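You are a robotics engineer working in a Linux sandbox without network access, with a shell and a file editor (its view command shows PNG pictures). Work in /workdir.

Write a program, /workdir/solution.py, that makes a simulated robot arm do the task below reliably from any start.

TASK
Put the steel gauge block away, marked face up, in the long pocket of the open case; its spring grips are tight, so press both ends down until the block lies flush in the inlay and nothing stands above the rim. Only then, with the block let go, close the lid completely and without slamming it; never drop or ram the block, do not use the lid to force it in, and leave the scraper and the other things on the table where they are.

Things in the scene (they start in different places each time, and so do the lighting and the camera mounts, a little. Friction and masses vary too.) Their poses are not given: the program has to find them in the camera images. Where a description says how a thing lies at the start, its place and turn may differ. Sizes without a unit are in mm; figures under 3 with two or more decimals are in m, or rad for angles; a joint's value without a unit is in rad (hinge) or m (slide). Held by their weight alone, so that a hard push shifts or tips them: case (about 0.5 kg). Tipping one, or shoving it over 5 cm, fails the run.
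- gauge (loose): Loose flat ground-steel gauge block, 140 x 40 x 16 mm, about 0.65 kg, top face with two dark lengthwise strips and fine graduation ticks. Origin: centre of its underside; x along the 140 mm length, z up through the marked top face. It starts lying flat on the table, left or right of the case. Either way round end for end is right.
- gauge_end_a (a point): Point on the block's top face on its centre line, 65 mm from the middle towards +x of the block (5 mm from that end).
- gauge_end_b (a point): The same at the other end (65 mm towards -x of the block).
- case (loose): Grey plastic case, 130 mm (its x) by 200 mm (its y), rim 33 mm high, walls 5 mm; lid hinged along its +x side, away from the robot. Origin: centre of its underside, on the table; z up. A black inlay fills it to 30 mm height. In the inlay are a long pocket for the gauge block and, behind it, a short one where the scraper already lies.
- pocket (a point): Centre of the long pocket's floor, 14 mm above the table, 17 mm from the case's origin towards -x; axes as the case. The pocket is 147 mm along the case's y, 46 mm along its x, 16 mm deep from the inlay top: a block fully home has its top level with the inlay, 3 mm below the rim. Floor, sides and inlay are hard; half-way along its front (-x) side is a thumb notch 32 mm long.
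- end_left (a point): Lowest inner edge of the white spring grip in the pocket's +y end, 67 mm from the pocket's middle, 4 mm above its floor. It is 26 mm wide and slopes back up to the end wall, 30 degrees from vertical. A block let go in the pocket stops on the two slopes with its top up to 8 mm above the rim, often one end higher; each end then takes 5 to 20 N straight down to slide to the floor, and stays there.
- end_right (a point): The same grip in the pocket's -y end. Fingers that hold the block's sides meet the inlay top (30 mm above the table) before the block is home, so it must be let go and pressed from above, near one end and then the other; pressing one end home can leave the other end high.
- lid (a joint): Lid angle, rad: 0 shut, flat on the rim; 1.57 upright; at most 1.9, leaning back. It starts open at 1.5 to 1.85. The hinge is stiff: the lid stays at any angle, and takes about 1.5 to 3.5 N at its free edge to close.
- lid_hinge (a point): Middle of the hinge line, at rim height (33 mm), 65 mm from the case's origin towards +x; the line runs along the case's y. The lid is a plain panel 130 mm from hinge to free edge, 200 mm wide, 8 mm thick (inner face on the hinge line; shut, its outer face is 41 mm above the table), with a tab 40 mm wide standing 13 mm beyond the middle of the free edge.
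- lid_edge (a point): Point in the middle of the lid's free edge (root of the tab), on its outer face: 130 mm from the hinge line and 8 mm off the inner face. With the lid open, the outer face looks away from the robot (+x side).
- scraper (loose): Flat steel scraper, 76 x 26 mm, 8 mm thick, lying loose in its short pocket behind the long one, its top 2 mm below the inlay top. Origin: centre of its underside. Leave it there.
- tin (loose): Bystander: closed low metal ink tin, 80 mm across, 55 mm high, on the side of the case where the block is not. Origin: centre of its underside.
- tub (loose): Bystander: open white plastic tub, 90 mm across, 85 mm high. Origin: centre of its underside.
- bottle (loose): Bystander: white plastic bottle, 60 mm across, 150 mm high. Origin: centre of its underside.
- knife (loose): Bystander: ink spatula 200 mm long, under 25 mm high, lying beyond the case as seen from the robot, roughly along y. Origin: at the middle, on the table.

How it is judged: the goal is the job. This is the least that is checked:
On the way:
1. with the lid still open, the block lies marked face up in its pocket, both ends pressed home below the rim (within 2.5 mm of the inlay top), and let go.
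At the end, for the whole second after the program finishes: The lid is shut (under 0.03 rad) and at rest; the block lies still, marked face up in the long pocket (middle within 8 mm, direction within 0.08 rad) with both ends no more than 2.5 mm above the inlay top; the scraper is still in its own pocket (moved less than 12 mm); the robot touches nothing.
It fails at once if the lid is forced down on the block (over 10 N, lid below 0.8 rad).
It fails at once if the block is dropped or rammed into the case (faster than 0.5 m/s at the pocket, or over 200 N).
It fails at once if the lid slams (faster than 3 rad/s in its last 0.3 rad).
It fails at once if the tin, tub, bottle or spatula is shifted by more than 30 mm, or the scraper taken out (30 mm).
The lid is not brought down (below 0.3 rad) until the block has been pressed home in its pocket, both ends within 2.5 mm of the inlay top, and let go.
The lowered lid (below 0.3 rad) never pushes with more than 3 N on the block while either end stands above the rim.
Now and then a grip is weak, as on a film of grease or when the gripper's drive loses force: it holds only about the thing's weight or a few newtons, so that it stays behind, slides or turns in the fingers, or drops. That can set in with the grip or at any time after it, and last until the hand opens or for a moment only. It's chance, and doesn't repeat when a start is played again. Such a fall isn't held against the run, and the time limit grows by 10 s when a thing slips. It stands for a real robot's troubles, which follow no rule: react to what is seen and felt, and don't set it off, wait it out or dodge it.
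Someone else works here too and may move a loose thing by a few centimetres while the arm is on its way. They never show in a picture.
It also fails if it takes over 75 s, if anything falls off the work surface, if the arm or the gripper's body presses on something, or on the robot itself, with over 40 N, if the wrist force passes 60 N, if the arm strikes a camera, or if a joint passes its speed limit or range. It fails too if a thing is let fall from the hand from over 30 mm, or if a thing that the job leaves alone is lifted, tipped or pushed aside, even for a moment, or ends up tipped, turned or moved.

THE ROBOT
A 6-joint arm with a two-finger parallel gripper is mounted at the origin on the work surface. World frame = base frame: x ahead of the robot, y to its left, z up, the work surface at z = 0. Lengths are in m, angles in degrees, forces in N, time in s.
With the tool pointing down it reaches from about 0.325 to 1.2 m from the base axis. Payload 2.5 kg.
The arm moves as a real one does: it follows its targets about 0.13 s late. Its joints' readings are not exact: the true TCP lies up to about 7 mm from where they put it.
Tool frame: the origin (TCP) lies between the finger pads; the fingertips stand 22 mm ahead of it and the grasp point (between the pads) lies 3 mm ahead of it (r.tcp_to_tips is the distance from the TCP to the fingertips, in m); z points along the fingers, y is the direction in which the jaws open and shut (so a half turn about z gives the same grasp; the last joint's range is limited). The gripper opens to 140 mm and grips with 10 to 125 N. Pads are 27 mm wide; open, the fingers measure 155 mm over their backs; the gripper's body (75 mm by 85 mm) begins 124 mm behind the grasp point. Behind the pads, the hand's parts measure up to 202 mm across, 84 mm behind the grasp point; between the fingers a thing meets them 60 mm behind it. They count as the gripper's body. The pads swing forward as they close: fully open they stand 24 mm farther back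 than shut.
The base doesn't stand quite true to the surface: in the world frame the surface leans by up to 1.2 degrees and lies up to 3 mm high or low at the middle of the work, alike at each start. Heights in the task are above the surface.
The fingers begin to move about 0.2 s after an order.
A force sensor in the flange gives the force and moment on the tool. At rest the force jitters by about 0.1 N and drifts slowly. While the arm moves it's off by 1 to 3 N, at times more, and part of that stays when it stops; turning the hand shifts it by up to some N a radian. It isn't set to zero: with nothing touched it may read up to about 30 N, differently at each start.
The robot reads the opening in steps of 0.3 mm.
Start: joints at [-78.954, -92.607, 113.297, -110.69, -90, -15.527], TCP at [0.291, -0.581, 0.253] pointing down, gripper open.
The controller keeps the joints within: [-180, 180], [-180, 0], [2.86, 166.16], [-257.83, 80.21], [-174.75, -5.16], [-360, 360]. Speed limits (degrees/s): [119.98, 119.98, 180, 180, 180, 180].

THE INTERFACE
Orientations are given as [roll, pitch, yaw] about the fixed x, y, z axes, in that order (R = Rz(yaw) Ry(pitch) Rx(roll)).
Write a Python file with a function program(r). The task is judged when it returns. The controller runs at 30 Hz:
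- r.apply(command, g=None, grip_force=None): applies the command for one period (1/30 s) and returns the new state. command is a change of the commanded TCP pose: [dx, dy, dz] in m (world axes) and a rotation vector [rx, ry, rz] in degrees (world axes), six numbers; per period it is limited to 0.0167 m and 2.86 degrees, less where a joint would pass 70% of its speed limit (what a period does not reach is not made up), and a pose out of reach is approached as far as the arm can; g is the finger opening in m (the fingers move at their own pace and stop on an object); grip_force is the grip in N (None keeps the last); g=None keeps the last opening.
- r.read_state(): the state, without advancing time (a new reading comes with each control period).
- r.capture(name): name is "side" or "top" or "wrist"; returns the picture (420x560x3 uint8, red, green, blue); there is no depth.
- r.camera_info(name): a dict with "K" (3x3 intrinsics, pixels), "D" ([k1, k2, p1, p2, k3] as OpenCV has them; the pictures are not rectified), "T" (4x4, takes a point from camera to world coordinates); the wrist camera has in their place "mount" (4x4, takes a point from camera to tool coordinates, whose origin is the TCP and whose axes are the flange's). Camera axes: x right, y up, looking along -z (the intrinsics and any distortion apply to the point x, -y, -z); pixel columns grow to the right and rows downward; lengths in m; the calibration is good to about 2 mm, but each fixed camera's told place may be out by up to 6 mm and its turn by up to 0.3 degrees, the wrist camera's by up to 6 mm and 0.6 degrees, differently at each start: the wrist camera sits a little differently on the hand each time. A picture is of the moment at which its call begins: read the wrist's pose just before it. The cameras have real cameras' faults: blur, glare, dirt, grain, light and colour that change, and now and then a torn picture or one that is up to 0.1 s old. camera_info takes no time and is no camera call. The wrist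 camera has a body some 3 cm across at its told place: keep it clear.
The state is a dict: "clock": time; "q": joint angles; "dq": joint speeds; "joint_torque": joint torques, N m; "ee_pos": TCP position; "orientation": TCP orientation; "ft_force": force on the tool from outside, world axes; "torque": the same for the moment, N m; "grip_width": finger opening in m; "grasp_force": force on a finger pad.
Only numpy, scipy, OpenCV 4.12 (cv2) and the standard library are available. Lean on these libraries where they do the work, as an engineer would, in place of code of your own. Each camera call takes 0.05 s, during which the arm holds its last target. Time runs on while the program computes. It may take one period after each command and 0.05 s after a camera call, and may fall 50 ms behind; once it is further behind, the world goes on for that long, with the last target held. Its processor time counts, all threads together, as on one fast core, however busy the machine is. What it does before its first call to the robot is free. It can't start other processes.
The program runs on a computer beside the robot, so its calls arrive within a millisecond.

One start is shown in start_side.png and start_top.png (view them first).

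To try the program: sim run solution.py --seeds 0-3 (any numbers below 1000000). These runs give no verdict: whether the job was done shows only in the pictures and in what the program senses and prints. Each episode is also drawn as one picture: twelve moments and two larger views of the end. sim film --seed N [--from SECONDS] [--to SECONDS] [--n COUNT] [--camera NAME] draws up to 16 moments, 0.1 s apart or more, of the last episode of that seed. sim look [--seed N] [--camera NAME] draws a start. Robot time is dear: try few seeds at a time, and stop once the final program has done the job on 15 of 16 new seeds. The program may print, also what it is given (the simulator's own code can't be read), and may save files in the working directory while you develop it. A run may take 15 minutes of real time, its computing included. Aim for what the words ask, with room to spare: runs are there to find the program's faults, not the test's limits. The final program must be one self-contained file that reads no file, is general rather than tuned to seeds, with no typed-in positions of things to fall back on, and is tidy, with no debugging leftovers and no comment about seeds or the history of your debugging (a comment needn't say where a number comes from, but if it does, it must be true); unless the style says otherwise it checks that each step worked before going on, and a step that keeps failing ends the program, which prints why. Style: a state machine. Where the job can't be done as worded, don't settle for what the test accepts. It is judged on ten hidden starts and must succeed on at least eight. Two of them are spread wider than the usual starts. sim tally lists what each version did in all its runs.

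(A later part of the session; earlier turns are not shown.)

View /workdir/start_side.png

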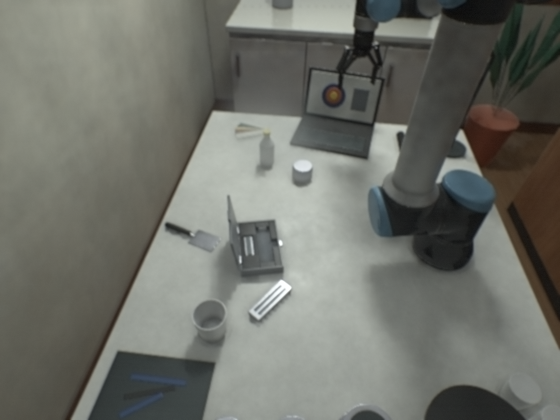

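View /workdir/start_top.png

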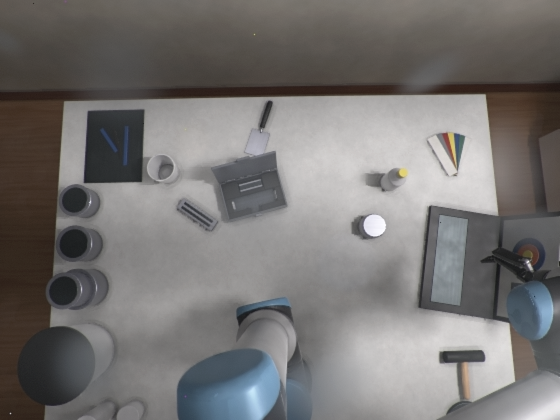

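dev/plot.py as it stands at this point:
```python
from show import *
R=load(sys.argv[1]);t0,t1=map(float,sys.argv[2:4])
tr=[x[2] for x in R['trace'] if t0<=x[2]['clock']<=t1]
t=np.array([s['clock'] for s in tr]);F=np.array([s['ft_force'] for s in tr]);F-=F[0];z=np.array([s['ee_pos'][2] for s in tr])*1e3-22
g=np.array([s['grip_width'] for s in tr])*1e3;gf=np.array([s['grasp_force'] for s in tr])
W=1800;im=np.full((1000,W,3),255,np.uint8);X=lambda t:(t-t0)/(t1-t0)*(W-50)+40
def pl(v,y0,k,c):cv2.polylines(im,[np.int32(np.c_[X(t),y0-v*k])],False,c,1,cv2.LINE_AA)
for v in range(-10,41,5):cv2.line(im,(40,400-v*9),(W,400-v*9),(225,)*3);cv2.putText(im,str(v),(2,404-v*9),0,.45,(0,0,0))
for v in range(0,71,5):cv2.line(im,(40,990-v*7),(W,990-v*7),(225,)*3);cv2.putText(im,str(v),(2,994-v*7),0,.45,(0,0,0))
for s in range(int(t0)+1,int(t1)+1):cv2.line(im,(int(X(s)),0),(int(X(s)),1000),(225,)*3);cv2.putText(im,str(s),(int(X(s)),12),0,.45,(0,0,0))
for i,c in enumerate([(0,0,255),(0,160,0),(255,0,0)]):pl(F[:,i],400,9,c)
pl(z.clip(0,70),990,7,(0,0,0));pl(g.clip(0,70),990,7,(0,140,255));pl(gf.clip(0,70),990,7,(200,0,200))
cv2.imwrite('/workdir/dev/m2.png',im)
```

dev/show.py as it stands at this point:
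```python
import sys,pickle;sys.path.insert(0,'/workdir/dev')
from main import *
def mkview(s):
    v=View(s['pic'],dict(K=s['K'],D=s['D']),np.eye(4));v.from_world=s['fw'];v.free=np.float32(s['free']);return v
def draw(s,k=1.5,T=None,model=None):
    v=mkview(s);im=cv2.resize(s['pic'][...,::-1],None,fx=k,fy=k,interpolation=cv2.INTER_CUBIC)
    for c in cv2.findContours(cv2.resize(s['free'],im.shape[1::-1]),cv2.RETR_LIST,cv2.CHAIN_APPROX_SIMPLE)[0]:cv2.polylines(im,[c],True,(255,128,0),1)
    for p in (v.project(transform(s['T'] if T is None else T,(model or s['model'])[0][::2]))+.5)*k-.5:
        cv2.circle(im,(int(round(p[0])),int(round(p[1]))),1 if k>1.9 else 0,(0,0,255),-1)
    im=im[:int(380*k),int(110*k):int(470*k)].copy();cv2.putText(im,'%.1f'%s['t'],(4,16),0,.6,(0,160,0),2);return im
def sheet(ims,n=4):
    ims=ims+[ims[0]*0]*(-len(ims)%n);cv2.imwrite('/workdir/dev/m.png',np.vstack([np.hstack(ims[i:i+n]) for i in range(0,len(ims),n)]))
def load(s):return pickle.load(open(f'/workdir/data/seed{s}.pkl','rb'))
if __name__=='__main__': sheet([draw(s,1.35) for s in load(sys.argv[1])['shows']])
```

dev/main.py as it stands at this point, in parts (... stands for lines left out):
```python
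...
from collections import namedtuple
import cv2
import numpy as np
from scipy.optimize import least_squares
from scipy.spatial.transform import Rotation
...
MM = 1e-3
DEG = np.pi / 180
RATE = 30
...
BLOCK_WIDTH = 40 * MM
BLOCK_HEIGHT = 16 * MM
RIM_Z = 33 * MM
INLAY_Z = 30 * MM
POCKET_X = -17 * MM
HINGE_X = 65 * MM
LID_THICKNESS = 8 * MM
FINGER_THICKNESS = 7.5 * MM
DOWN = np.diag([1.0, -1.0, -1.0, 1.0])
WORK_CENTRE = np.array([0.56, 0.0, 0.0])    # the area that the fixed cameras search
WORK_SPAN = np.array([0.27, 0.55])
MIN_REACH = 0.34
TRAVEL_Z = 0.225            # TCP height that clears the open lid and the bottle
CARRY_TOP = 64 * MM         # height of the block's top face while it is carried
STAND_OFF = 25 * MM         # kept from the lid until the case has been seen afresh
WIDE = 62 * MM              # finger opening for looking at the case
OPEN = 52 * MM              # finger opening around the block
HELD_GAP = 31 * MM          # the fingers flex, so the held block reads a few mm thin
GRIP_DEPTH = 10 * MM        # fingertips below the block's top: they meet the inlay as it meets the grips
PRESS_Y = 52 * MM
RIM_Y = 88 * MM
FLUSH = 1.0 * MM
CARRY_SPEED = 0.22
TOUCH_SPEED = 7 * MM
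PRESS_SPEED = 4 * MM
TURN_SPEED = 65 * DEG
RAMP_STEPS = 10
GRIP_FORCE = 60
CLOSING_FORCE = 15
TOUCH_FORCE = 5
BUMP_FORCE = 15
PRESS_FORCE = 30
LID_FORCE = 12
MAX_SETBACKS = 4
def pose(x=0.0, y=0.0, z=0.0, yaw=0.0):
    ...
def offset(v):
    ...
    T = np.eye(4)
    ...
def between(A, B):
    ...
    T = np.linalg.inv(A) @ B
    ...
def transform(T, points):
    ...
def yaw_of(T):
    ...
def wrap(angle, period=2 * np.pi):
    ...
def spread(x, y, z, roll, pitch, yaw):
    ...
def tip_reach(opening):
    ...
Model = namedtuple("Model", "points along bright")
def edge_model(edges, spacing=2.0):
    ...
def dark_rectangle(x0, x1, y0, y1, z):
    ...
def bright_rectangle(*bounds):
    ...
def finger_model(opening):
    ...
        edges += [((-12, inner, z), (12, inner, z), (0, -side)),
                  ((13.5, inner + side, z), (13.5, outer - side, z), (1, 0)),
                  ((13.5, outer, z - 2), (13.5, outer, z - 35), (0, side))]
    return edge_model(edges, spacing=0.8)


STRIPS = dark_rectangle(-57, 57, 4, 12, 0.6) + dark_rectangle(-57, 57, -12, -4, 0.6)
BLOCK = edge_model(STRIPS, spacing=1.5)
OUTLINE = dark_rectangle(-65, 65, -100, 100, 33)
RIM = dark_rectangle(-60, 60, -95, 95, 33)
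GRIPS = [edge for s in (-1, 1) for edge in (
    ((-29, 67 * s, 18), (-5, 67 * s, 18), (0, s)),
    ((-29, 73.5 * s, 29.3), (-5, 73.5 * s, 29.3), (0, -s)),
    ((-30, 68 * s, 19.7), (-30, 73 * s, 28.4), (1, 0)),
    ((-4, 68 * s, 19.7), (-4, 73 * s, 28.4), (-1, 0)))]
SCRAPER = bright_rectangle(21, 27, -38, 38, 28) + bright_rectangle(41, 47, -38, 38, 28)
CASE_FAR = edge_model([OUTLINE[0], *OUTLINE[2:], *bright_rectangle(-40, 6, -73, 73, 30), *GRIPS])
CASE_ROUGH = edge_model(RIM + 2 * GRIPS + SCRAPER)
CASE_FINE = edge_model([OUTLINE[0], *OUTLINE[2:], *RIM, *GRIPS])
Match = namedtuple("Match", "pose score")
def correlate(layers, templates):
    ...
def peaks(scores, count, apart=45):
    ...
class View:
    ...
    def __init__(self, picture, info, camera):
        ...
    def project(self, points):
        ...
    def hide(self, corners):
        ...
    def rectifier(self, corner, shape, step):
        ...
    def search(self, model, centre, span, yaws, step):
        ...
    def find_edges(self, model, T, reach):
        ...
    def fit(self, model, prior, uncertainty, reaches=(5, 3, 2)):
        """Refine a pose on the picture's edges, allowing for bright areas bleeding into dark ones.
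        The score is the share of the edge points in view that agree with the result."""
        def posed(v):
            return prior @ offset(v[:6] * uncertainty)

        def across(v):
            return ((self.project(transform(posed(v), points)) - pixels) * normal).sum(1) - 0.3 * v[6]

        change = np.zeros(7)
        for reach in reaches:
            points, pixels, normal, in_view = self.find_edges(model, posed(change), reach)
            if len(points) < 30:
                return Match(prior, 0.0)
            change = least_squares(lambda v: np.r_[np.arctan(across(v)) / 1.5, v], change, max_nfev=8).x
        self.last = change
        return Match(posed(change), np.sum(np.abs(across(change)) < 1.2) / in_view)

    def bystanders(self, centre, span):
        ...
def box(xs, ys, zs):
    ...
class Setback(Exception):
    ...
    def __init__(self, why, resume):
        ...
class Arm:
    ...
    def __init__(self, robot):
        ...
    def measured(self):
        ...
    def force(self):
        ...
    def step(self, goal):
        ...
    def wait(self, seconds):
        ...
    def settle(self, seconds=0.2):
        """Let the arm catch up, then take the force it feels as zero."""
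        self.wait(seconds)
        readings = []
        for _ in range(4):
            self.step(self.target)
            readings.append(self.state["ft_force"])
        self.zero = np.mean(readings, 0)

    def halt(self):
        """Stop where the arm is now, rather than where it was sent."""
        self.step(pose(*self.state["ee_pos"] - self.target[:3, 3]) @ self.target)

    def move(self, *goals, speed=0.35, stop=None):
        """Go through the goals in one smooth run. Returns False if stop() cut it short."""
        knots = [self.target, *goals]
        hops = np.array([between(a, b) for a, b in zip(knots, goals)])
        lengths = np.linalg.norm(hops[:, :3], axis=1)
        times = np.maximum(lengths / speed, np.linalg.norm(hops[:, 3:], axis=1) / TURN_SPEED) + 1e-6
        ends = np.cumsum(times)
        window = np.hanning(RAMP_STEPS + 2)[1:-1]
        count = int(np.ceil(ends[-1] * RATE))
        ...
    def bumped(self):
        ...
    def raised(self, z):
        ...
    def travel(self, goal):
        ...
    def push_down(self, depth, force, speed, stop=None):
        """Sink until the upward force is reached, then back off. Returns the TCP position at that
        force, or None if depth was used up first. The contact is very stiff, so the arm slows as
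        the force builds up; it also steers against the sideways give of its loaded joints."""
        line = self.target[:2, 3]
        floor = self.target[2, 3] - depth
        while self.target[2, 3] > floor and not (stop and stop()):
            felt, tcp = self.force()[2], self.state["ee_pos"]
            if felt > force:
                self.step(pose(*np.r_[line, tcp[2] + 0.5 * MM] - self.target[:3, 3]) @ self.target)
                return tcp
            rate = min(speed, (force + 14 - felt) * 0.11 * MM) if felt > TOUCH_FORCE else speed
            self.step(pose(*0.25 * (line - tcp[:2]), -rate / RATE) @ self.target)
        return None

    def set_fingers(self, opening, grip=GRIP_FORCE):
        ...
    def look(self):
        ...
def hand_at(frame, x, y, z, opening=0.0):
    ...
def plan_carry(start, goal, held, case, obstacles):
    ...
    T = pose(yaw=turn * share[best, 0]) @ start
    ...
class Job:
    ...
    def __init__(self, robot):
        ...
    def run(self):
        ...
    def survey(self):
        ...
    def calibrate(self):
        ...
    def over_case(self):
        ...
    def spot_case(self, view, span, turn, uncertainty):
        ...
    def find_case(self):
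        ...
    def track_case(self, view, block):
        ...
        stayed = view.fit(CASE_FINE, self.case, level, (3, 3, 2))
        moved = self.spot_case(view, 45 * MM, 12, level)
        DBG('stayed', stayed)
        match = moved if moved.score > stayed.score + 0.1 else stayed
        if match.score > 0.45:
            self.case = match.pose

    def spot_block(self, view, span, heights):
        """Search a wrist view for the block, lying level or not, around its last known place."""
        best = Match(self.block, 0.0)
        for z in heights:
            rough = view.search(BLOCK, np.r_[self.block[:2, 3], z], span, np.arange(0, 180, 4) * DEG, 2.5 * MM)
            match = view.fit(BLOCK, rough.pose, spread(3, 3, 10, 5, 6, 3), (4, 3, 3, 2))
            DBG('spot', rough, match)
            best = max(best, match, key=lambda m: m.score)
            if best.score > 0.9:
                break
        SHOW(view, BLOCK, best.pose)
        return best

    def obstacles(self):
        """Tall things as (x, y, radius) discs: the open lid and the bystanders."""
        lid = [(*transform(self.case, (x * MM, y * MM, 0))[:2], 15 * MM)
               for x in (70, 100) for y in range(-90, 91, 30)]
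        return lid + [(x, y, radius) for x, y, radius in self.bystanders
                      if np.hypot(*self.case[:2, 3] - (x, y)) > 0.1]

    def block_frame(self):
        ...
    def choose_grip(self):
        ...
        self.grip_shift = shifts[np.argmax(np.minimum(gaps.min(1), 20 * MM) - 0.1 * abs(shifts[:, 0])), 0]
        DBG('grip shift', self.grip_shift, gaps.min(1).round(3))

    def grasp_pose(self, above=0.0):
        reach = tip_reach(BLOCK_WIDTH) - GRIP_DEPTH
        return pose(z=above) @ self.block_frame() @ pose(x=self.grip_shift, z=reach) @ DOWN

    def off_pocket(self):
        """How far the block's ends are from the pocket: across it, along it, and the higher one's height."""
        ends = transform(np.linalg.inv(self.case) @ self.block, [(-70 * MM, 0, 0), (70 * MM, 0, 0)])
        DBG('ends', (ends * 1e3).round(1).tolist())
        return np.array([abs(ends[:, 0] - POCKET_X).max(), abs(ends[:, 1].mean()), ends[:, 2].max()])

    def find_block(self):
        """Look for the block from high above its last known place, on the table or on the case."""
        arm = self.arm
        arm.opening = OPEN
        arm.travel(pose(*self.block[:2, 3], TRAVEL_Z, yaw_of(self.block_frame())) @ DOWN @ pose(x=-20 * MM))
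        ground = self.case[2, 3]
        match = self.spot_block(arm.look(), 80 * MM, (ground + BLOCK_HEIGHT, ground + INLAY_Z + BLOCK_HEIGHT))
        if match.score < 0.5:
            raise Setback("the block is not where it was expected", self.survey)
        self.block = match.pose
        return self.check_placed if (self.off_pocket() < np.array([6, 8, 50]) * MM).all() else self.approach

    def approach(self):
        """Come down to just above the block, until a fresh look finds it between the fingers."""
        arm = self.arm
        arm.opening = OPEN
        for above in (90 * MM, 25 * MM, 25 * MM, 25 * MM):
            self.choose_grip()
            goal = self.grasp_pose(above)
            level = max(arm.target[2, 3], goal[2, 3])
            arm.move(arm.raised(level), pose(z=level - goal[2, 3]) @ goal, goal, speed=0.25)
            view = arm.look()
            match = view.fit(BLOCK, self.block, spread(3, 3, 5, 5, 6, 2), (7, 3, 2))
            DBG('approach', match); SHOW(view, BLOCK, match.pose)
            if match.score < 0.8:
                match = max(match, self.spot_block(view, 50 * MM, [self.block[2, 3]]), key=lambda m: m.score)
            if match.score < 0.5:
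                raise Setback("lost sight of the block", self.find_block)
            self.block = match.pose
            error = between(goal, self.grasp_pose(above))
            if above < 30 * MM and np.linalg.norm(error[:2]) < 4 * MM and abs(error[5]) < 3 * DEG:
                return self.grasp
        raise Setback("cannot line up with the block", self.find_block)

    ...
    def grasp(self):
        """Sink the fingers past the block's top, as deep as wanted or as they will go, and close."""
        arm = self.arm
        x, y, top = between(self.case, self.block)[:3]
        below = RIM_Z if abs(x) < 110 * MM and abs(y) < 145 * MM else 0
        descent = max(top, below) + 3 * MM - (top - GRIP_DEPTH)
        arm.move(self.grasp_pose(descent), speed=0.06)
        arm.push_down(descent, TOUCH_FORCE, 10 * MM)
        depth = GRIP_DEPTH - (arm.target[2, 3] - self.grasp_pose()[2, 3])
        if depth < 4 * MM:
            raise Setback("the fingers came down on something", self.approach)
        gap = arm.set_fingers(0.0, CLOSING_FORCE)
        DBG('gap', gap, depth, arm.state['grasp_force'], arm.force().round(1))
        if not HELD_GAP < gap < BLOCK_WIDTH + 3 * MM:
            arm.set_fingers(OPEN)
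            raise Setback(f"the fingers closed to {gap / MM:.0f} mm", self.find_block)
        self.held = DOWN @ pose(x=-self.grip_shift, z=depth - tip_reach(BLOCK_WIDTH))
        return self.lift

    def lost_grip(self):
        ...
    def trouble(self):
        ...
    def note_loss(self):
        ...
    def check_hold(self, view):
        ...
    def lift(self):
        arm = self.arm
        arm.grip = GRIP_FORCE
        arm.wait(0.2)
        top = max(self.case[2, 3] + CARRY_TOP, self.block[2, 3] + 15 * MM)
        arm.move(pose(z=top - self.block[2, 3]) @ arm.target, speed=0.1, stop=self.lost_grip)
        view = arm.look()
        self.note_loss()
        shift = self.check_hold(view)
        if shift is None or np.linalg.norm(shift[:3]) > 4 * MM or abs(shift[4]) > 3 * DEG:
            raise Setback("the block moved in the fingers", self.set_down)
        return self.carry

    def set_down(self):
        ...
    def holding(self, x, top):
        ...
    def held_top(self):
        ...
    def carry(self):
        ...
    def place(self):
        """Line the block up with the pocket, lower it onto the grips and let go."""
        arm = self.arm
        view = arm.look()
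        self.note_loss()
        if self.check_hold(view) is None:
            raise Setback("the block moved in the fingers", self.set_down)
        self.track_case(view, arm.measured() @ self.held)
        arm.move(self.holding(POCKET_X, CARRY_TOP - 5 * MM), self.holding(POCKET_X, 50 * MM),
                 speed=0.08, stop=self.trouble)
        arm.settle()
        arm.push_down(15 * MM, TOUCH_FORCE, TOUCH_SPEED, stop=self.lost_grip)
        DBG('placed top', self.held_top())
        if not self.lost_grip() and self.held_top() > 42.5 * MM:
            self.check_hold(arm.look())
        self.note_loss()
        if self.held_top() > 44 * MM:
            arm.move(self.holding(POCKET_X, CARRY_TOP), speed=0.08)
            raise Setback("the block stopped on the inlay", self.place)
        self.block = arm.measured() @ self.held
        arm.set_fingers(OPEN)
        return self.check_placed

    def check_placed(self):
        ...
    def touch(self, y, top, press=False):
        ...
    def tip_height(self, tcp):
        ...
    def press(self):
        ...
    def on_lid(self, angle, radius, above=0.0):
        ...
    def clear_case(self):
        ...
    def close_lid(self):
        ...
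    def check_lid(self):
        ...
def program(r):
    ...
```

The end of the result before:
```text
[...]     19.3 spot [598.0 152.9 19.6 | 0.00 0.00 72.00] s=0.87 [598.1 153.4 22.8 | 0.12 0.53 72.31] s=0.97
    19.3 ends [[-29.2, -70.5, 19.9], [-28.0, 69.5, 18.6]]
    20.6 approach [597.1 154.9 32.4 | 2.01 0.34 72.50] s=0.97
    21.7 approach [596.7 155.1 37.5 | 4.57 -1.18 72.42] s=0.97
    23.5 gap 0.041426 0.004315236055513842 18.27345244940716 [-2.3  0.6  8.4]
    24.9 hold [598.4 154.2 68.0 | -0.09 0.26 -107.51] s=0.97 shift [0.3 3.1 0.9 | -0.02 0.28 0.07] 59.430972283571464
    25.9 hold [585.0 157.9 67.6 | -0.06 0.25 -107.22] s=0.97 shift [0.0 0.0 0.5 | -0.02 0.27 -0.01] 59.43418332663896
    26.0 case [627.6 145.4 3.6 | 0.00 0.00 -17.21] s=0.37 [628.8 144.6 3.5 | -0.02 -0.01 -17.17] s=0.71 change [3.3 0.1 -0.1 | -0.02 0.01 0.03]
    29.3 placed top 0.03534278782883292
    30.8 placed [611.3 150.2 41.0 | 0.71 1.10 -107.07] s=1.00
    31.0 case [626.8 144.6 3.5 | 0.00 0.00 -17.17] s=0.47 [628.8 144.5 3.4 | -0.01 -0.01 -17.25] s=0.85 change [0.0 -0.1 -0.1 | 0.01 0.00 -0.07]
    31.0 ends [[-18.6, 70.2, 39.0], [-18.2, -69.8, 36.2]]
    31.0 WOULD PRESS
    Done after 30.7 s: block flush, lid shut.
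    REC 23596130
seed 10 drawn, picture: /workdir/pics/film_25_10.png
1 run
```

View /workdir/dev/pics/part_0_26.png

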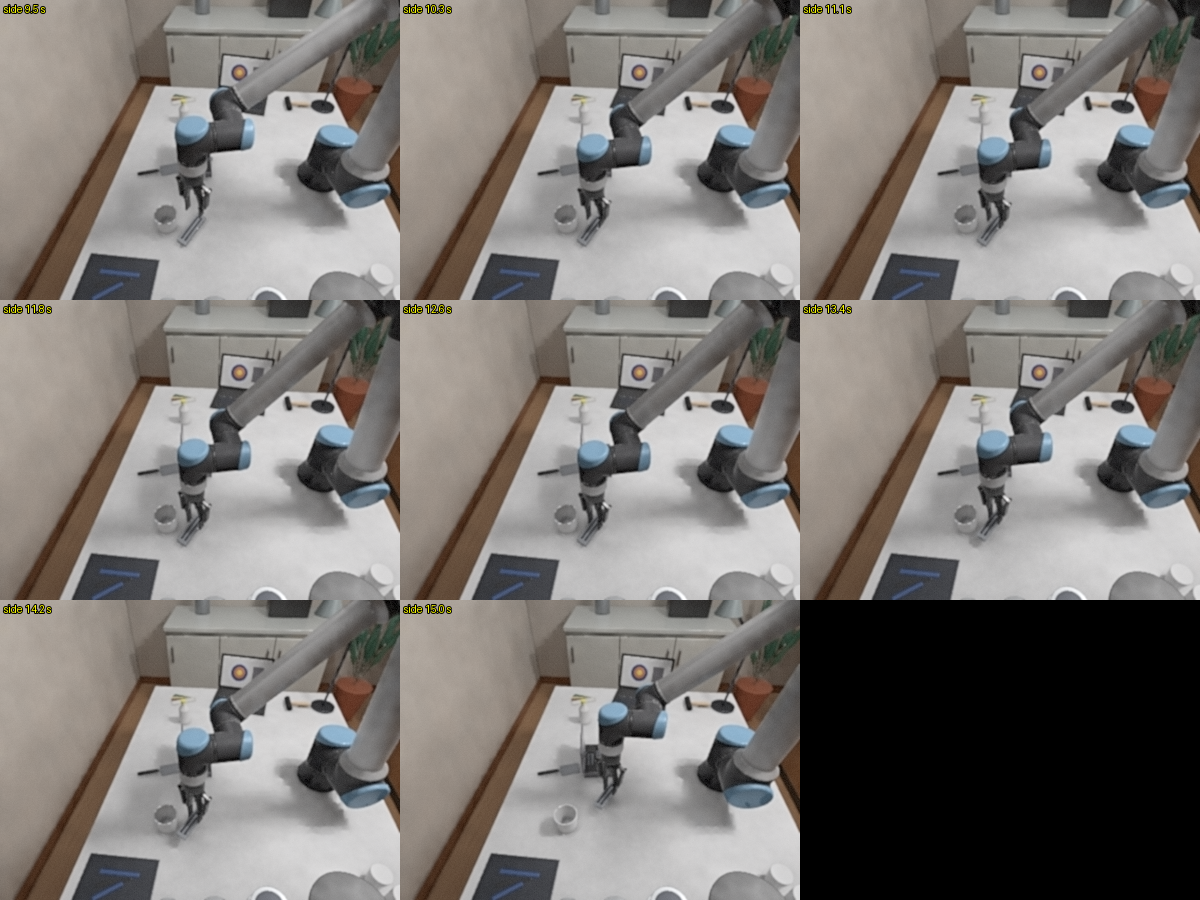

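```bash
cd /workdir; python3 dev/plot.py 7 19 43; sim film --seed 7 --from 21 --to 41 --n 16 --camera wrist;  python3 dev/show.py 7
```

View /workdir/dev/m2.png

```text
picture: /workdir/pics/part_0_7.png
```

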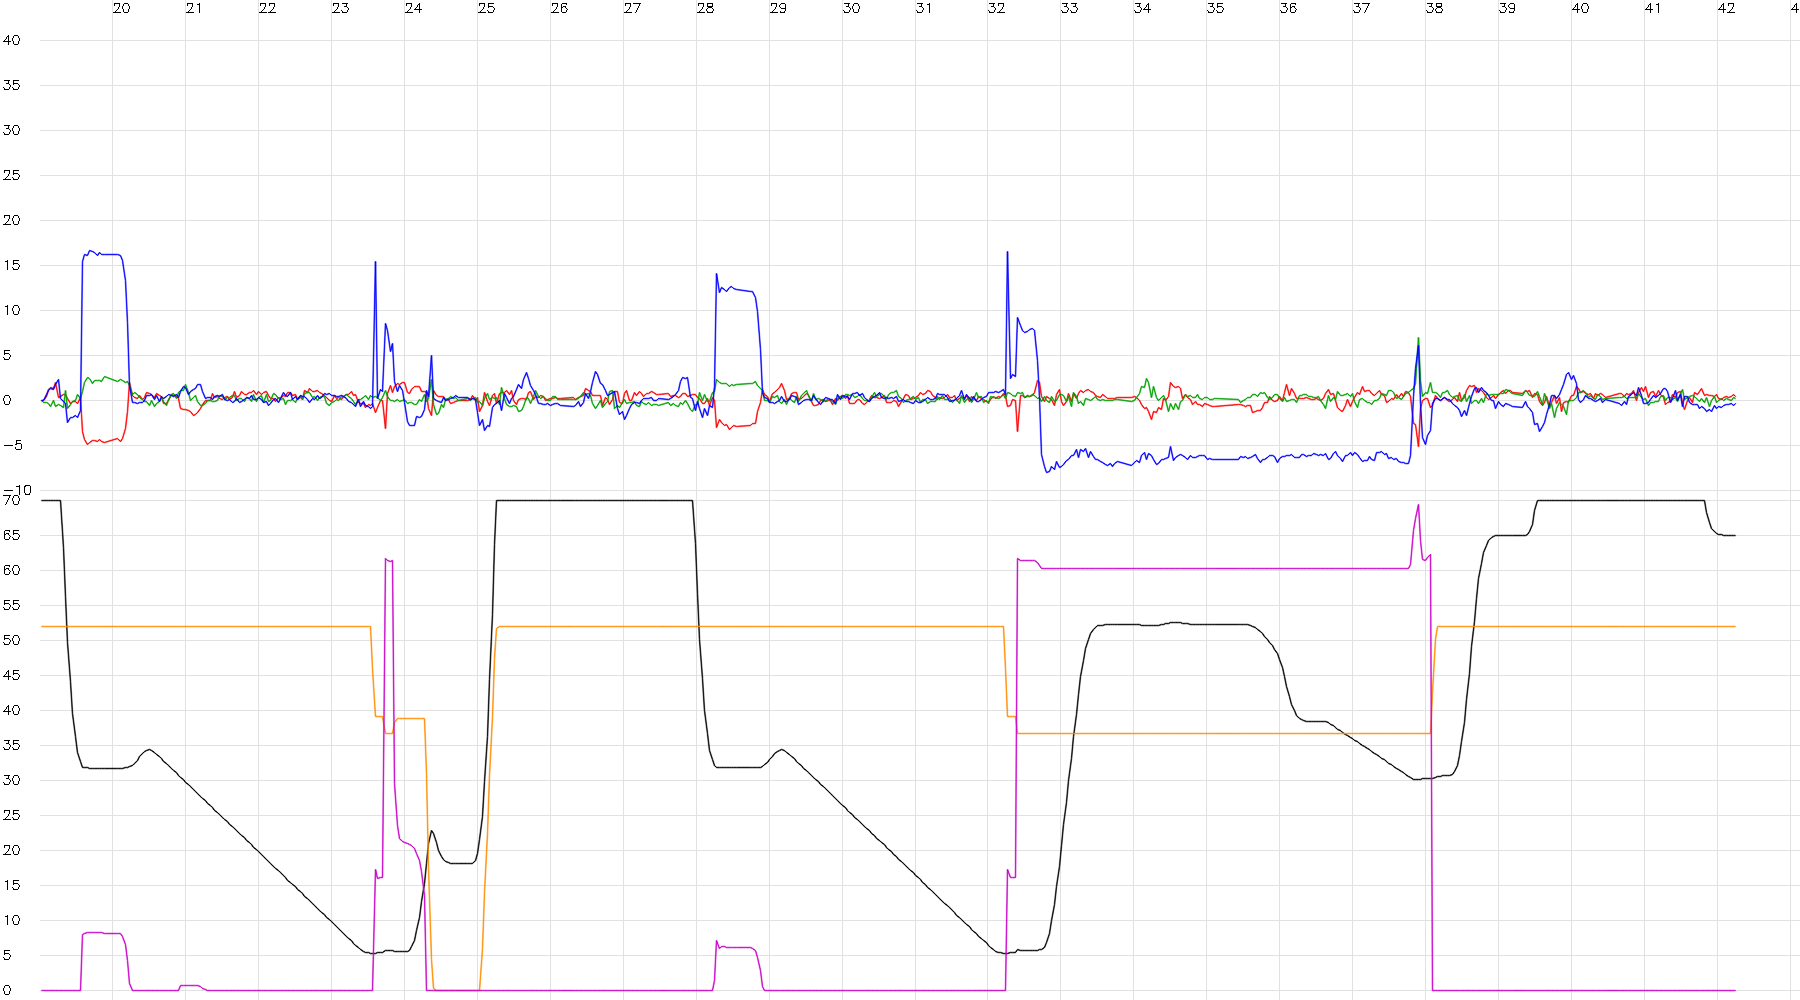

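```bash
cd /workdir; sim film --seed 7 --from 37.4 --to 38.9 --n 16 --camera wrist; cd dev; python3 -c "
from show import *
np.set_printoptions(precision=1,suppress=True)
tr=[x[2] for x in load(7)['trace'] if 37.6<x[2]['clock']<38.6]
for s in tr:print('%.2f'%s['clock'],s['ee_pos']*1e3,s['ft_force']-tr[-1]['ft_force'],round(s['grasp_force'],1),round(s['grip_width']*1e3,1))"
```

View /workdir/dev/m.png

```text
picture: /workdir/pics/part_1_7.png
37.63 [616.9 -38.   53.5] [-0.7  0.5 -5.1] 60.2 36.6
37.67 [617.  -38.   53.2] [-0.3  0.2 -5.2] 60.2 36.6
37.70 [617. -38.  53.] [-0.6  0.5 -5.3] 60.2 36.6
37.73 [617.  -38.1  52.8] [-0.1  0.9 -5.4] 60.2 36.6
37.77 [617.1 -38.1  52.5] [-0.2  1.  -5.3] 60.2 36.6
37.80 [617.1 -38.2  52.3] [-0.7  1.2 -4.4] 60.7 36.6
37.83 [617.2 -38.2  52.1] [-3.6  1.4  2. ] 65.6 36.6
37.87 [617.4 -38.3  52. ] [-3.7  1.9  5.1] 67.3 36.6
37.90 [618.  -38.8  52. ] [-6.2  7.1  7.7] 69.4 36.6
37.93 [619.2 -40.2  52.1] [-2.   2.3  1.3] 64.2 36.6
37.97 [620.4 -41.6  52.2] [-1.1  0.5 -2.5] 61.5 36.6
38.00 [621.2 -42.7  52.2] [-0.9  1.  -3.3] 61.3 36.6
38.03 [621.7 -43.3  52.2] [-0.8  0.9 -2.3] 61.8 36.6
38.07 [621.9 -43.6  52.2] [-1.8  2.1 -1.7] 62.1 36.6
38.10 [622.  -43.9  52.2] [-1.7  0.9  1.3] 0.0 42.5
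38.13 [622.3 -44.1  52.4] [-0.5  1.   1.8] 0.0 50.0
38.17 [622.5 -44.2  52.5] [-0.8  0.9  1.8] 0.0 51.9
38.20 [622.6 -44.2  52.6] [-1.   0.4  1.6] 0.0 51.9
38.23 [622.7 -44.3  52.6] [-1.   1.   1.9] 0.0 51.9
38.27 [622.7 -44.3  52.6] [-0.8  0.9  2. ] 0.0 51.9
38.30 [622.7 -44.3  52.6] [-1.1  1.2  1.7] 0.0 51.9
38.33 [622.7 -44.3  52.7] [-1.2  0.8  1.8] 0.0 51.9
38.37 [622.6 -44.3  52.8] [-1.   0.4  1.3] 0.0 51.9
38.40 [622.6 -44.3  53.2] [-0.7  0.6  1.1] 0.0 51.9
38.43 [622.5 -44.2  54.1] [-1.2  0.6  0.9] 0.0 51.9
38.47 [622.5 -44.2  55.5] [-0.2  0.1  0.5] 0.0 51.9
38.50 [622.4 -44.2  57.5] [-1.1 -0.  -0.1] 0.0 51.9
38.53 [622.2 -44.2  60.3] [-0.8  0.7  0.5] 0.0 51.9
38.57 [621.9 -44.1  63.6] [0. 0. 0.] 0.0 51.9
```

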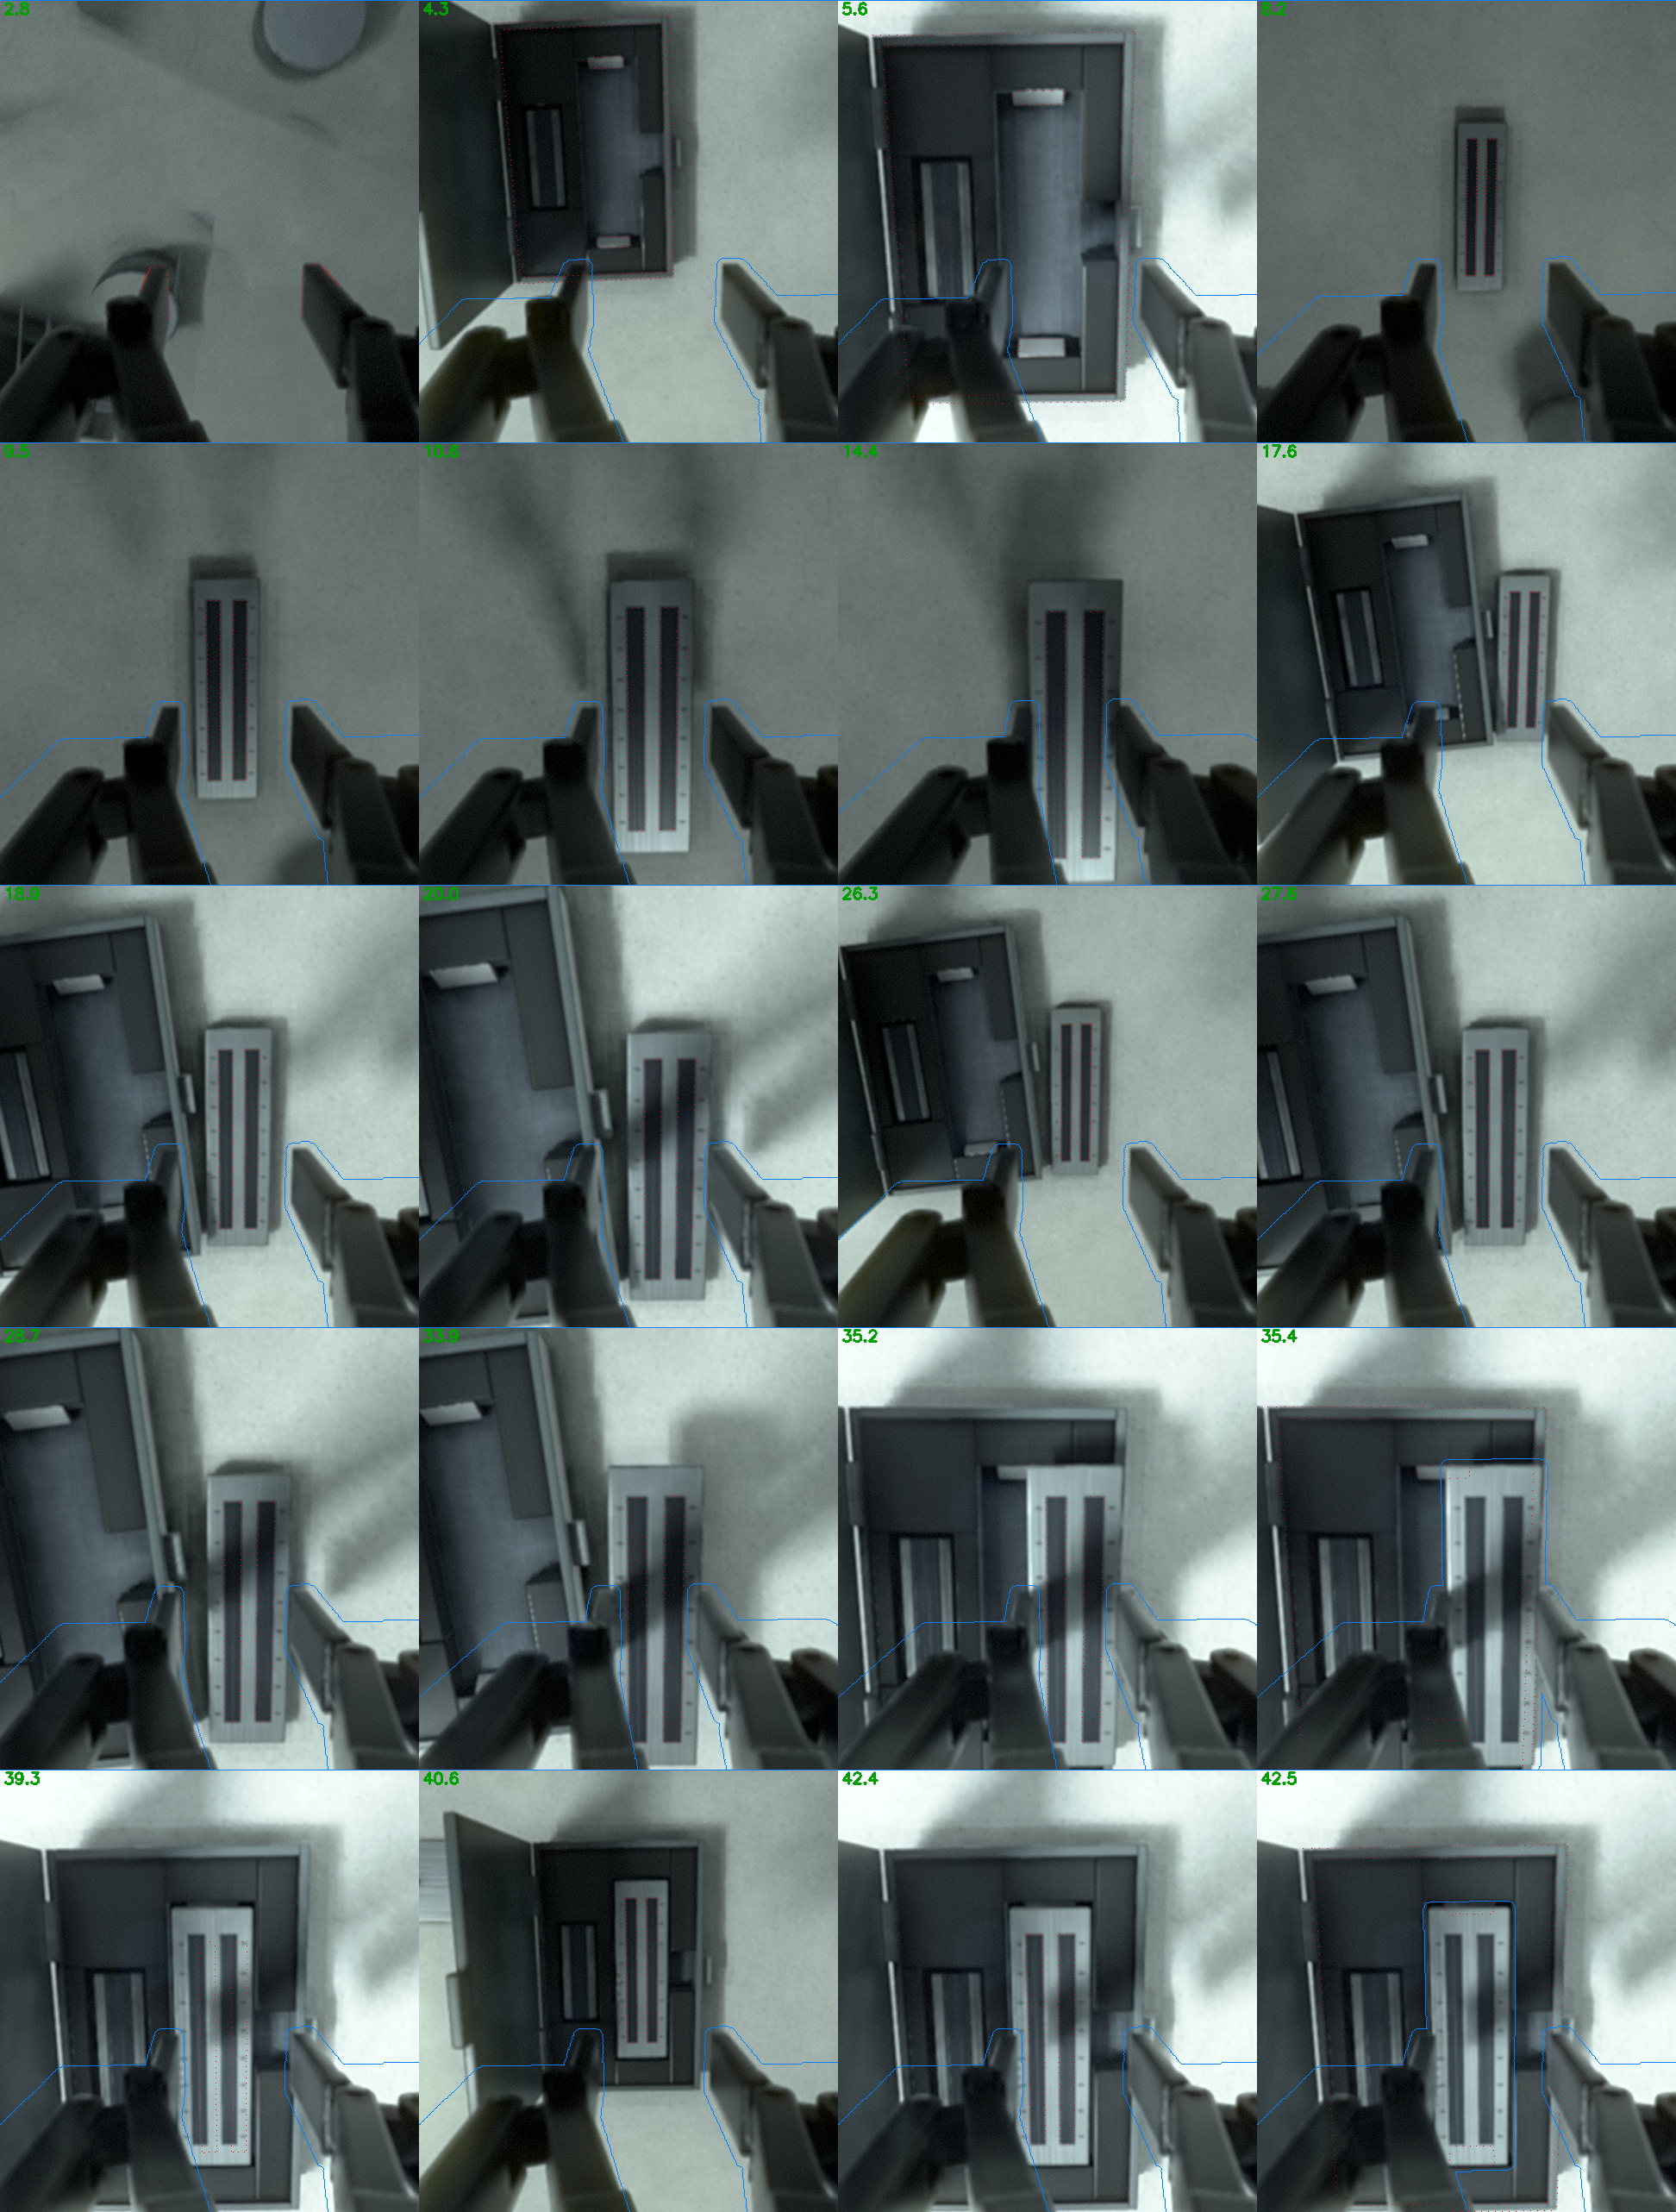

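```bash
cd /workdir; python3 - <<'E'
exec(open('dev/ed.py').read())
rep("BLOCK = edge_model(STRIPS, spacing=1.5)","STRIP_ENDS = STRIPS[:2] + STRIPS[4:6]\nBLOCK = edge_model(STRIPS + 3 * STRIP_ENDS, spacing=1.5)")
rep('''        self.zero = np.mean(readings, 0)
''','''        self.zero = np.mean(readings, 0)
        if np.linalg.norm(between(self.target, self.measured())[:3]) > 1.5 * MM:
            self.target = self.measured()   # the controller dropped part of a command
''')
cut("    def halt(","    def move(",'''    def halt(self):
        """Call the arm back to just above where it is now, rather than where it was sent."""
        way = self.state["ee_pos"] + (0, 0, 3 * MM) - self.target[:3, 3]
        count = int(np.ceil(np.linalg.norm(way) / (12 * MM)))
        for _ in range(count):
            self.step(pose(*way / count) @ self.target)

''')
cut("        while self.target[2, 3] > floor","            rate = min",'''        while self.target[2, 3] > floor:
            felt, tcp = self.force()[2], self.state["ee_pos"]
            if felt > force or (stop and stop()):
                self.step(pose(*np.r_[line, tcp[2] + 0.5 * MM] - self.target[:3, 3]) @ self.target)
                return tcp
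''')
rep("""Sink until the upward force is reached, then back off. Returns the TCP position at that
        force, or None if depth was used up first.""","""Sink until the upward force is reached or stop() is true, then back off. Returns the TCP
        position there, or None if depth was used up.""")
rep("arm.target, speed=0.1, stop=self.lost_grip)","arm.target, speed=0.1)")
rep('''        arm.move(self.holding(POCKET_X, CARRY_TOP - 5 * MM), self.holding(POCKET_X, 50 * MM),
                 speed=0.08, stop=self.trouble)
''','''        for top, speed in ((CARRY_TOP, 0.15), (51 * MM, 0.06)):
            arrived = arm.move(self.holding(POCKET_X, top), speed=speed, stop=self.trouble)
            self.note_loss()
            if not arrived:
                raise Setback("the block ran into something", self.place)
''')
cut("    def spot_block","    def obstacles",'''    def by_case(self, block):
        """Whether fingers around a block in that pose may come down on the case."""
        x, y = between(self.case, block)[:2]
        return abs(x) < 115 * MM and abs(y) < 145 * MM

    def spot_block(self, view, span):
        """Search a wrist view around the block's last known place: for a block on the table,
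        and then for one that lies or leans on the case."""
        best = Match(self.block, 0.0)
        for top, rolls in ((BLOCK_HEIGHT, [0]), (INLAY_Z + BLOCK_HEIGHT, [0, -20, 20])):
            rough = view.search(BLOCK, np.r_[self.block[:2, 3], self.case[2, 3] + top], span,
                                np.arange(0, 180, 4) * DEG, 2.5 * MM)
            for roll in rolls:
                start = rough.pose @ offset([0, 0, 0, roll * DEG, 0, 0])
                match = view.fit(BLOCK, start, spread(3, 3, 10, 5, 6, 3), (4, 3, 3, 2))
                DBG('spot', rough, match)
                best = max(best, match, key=lambda m: m.score)
            if best.score > 0.85 and not self.by_case(best.pose):
                break
        SHOW(view, BLOCK, best.pose)
        return best

''')
rep('''        ground = self.case[2, 3]
        match = self.spot_block(arm.look(), 80 * MM, (ground + BLOCK_HEIGHT, ground + INLAY_Z + BLOCK_HEIGHT))
''','''        match = self.spot_block(arm.look(), 80 * MM)
''')
rep("self.spot_block(view, 50 * MM, [self.block[2, 3]])","self.spot_block(view, 50 * MM)")
rep("return Match(posed(change), np.sum(np.abs(across(change)) < 1.2) / in_view)","return Match(posed(change), np.sum(1 / (1 + (across(change) / 1.2) ** 2)) / in_view)")
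rep("The score is the share of the edge points in view that agree with the result.","The score, 0 to 1, tells how well the edge points in view agree with the result.")
cut("        for above in (90 * MM, 25","            level = max",'''        for gap in (80 * MM, 15 * MM, 15 * MM, 15 * MM):
            self.choose_grip()
            above = self.free_descent() + gap
            goal = self.grasp_pose(above)
''')
rep("if above < 30 * MM and","if gap < 30 * MM and")
cut("        x, y, top = between(self.case, self.block)[:3]","        arm.move(self.grasp_pose(descent)","        descent = self.free_descent() + 3 * MM\n")
rep("    def off_pocket(self):",'''    def free_descent(self):
        """Height over the grasp pose above which the fingertips can meet neither block nor case."""
        top = between(self.case, self.block)[2]
        return GRIP_DEPTH + (max(0, RIM_Z + 2 * MM - top) if self.by_case(self.block) else 0)

    def off_pocket(self):''')
s=s.replace("free_descent","clearance")
save()
E
cd dev; cat > t7.py <<'E'
from show import *
import main
main.SHOW=lambda *a:None;main.DBG=lambda *a:None
import time
f=lambda m:'%s %s %.2f'%((m.pose[:3,3]*1e3).round(1),Rotation.from_matrix(m.pose[:3,:3]).as_euler('xyz',degrees=True).round(1),m.score)
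for k in (7,8,9,10):
    S=load(k)['shows'];j=Job.__new__(Job);j.case=S[2]['T']
    for s in S:
        if len(s['model'][0]) in range(320,330):
            j.block=s['T'];t=time.time();m=j.spot_block(mkview(s),80*MM);print(k,'%.1f'%s['t'],f(m),'%.2f'%(time.time()-t))
E
python3 t7.py
```

```text
7 8.2 [409.9 265.6  17. ] [ 1.100e+00 -1.000e-01  1.729e+02] 0.99 0.08
7 9.5 [408.9 265.6  17.5] [  1.3  -0.2 172.9] 0.99 0.08
7 10.6 [408.5 265.6  16.4] [  0.2   0.5 172.9] 0.98 0.08
7 14.4 [407.7 265.5  62.3] [-1.000e-01  6.000e-01  1.727e+02] 0.98 0.08
7 17.6 [541.3  13.2  16.8] [-0.9 -0.3 72.6] 0.99 0.29
7 18.9 [541.   12.3  17.4] [-1.7  0.1 72.7] 0.99 0.29
7 20.0 [540.6  12.2  16.5] [ 0.3  0.1 72.6] 0.98 0.30
7 26.3 [541.   13.1  17.9] [-0.9  0.2 72.4] 0.99 0.30
7 27.6 [540.7  12.4  17.2] [ 0.9  0.  72.4] 0.99 0.31
7 28.7 [540.4  12.3  16.5] [-0.1  0.1 72.4] 0.98 0.31
7 33.9 [539.7  12.4  62.7] [ 1.5 -0.  72.3] 0.98 0.29
7 35.2 [593.7 -34.8  61.5] [ 1.4  3.  79.8] 0.87 0.24
7 39.3 [621.8 -44.2  36.7] [ 0.3  1.3 78.9] 0.99 0.24
7 40.6 [621.9 -43.5  35.7] [-0.8 -0.7 78.8] 0.99 0.28
7 42.4 [621.8 -44.3  36.7] [ 0.7  1.2 78.9] 0.99 0.30
8 8.4 [ 423.8 -271.1   20.8] [  1.    0.6 126.1] 0.99 0.07
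8 9.7 [ 433.3 -257.9   19.9] [  1.    0.4 126.1] 0.99 0.08
8 10.0 [ 433.3 -258.    20.4] [  1.    0.8 126.1] 0.99 0.08
8 11.1 [ 433.5 -257.6   20. ] [  1.3   0.7 126.1] 0.98 0.07
8 14.8 [ 432.9 -257.1   63.1] [4.000e+00 1.000e-01 1.262e+02] 0.97 0.30
8 18.5 [387.  120.4  51.9] [7.000e-01 1.000e-01 1.149e+02] 0.99 0.27
8 19.9 [387.1 120.   51.3] [  1.2  -0.  114.9] 0.99 0.29
8 20.9 [387.2 120.   51.5] [4.000e-01 1.000e-01 1.149e+02] 0.99 0.27
8 24.3 [385.4 122.   61.4] [  1.9   2.5 115.1] 0.87 0.29
8 25.6 [383.9 158.8  63.4] [ 1.4 -0.9 99.2] 0.99 0.28
8 29.9 [408.5 162.4  39.9] [ 0.5 -0.3 99.4] 0.99 0.28
9 7.9 [ 531.7 -375.1   19.9] [-1.6  1.  62.5] 0.99 0.06
9 9.3 [ 512.7 -385.1   19.8] [-0.7  0.9 62.5] 0.99 0.05
9 9.5 [ 512.7 -385.1   19.8] [-0.7  0.9 62.5] 0.99 0.05
9 10.7 [ 512.7 -384.7   20. ] [-0.   1.8 62.6] 0.98 0.06
9 14.5 [ 512.6 -384.    63.6] [ 2.   1.4 62.6] 0.97 0.07
9 18.6 [506.7  -6.1  46.2] [20.4  0.9 98.5] 0.99 0.22
9 19.9 [506.4  -5.4  45.5] [20.   0.9 98.5] 0.99 0.23
9 21.0 [506.3  -5.   46.3] [19.9  1.6 98.5] 0.97 0.27
9 23.4 [506.6  -5.6  46. ] [20.6  1.2 98.5] 0.98 0.28
9 24.6 [506.4  -4.8  45.9] [19.5  1.3 98.5] 0.97 0.30
9 27.1 [506.9  -5.6  45.7] [20.2  1.  98.6] 0.99 0.28
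9 28.2 [506.7  -5.2  45.7] [19.7  1.2 98.6] 0.98 0.30
9 31.6 [506.2  -4.7  65.3] [18.6  0.5 98.5] 0.97 0.30
9 32.6 [494.1  -6.9  67. ] [18.3  1.  99.4] 0.97 0.28
9 37.1 [519.6  -3.4  41.8] [  9.9  -0.6 100.4] 0.98 0.24
10 8.7 [ 501.9 -261.    22.7] [ -0.6  -1.  161.2] 0.99 0.06
10 10.0 [ 501.7 -260.9   22.5] [-1.000e-01 -3.000e-01  1.613e+02] 0.99 0.06
10 11.1 [ 501.7 -260.9   22.3] [ -0.2   0.2 161.3] 0.98 0.08
10 14.8 [ 501.3 -259.6   64.8] [  0.6  -0.7 161.4] 0.98 0.08
10 19.3 [598.1 153.7  49.9] [20.6  0.3 72.3] 0.99 0.25
10 20.6 [597.4 153.7  48.7] [20.4  0.3 72.5] 0.97 0.25
10 21.7 [596.9 154.1  47.7] [19.9  0.  72.5] 0.97 0.25
10 24.9 [598.5 154.3  69.6] [ 1.9 -4.  72.3] 0.89 0.25
10 25.9 [585.1 158.   68.6] [ 2.  -3.8 72.6] 0.89 0.27
10 30.8 [611.3 150.1  41.5] [-1.2 -0.7 72.9] 0.97 0.29
```

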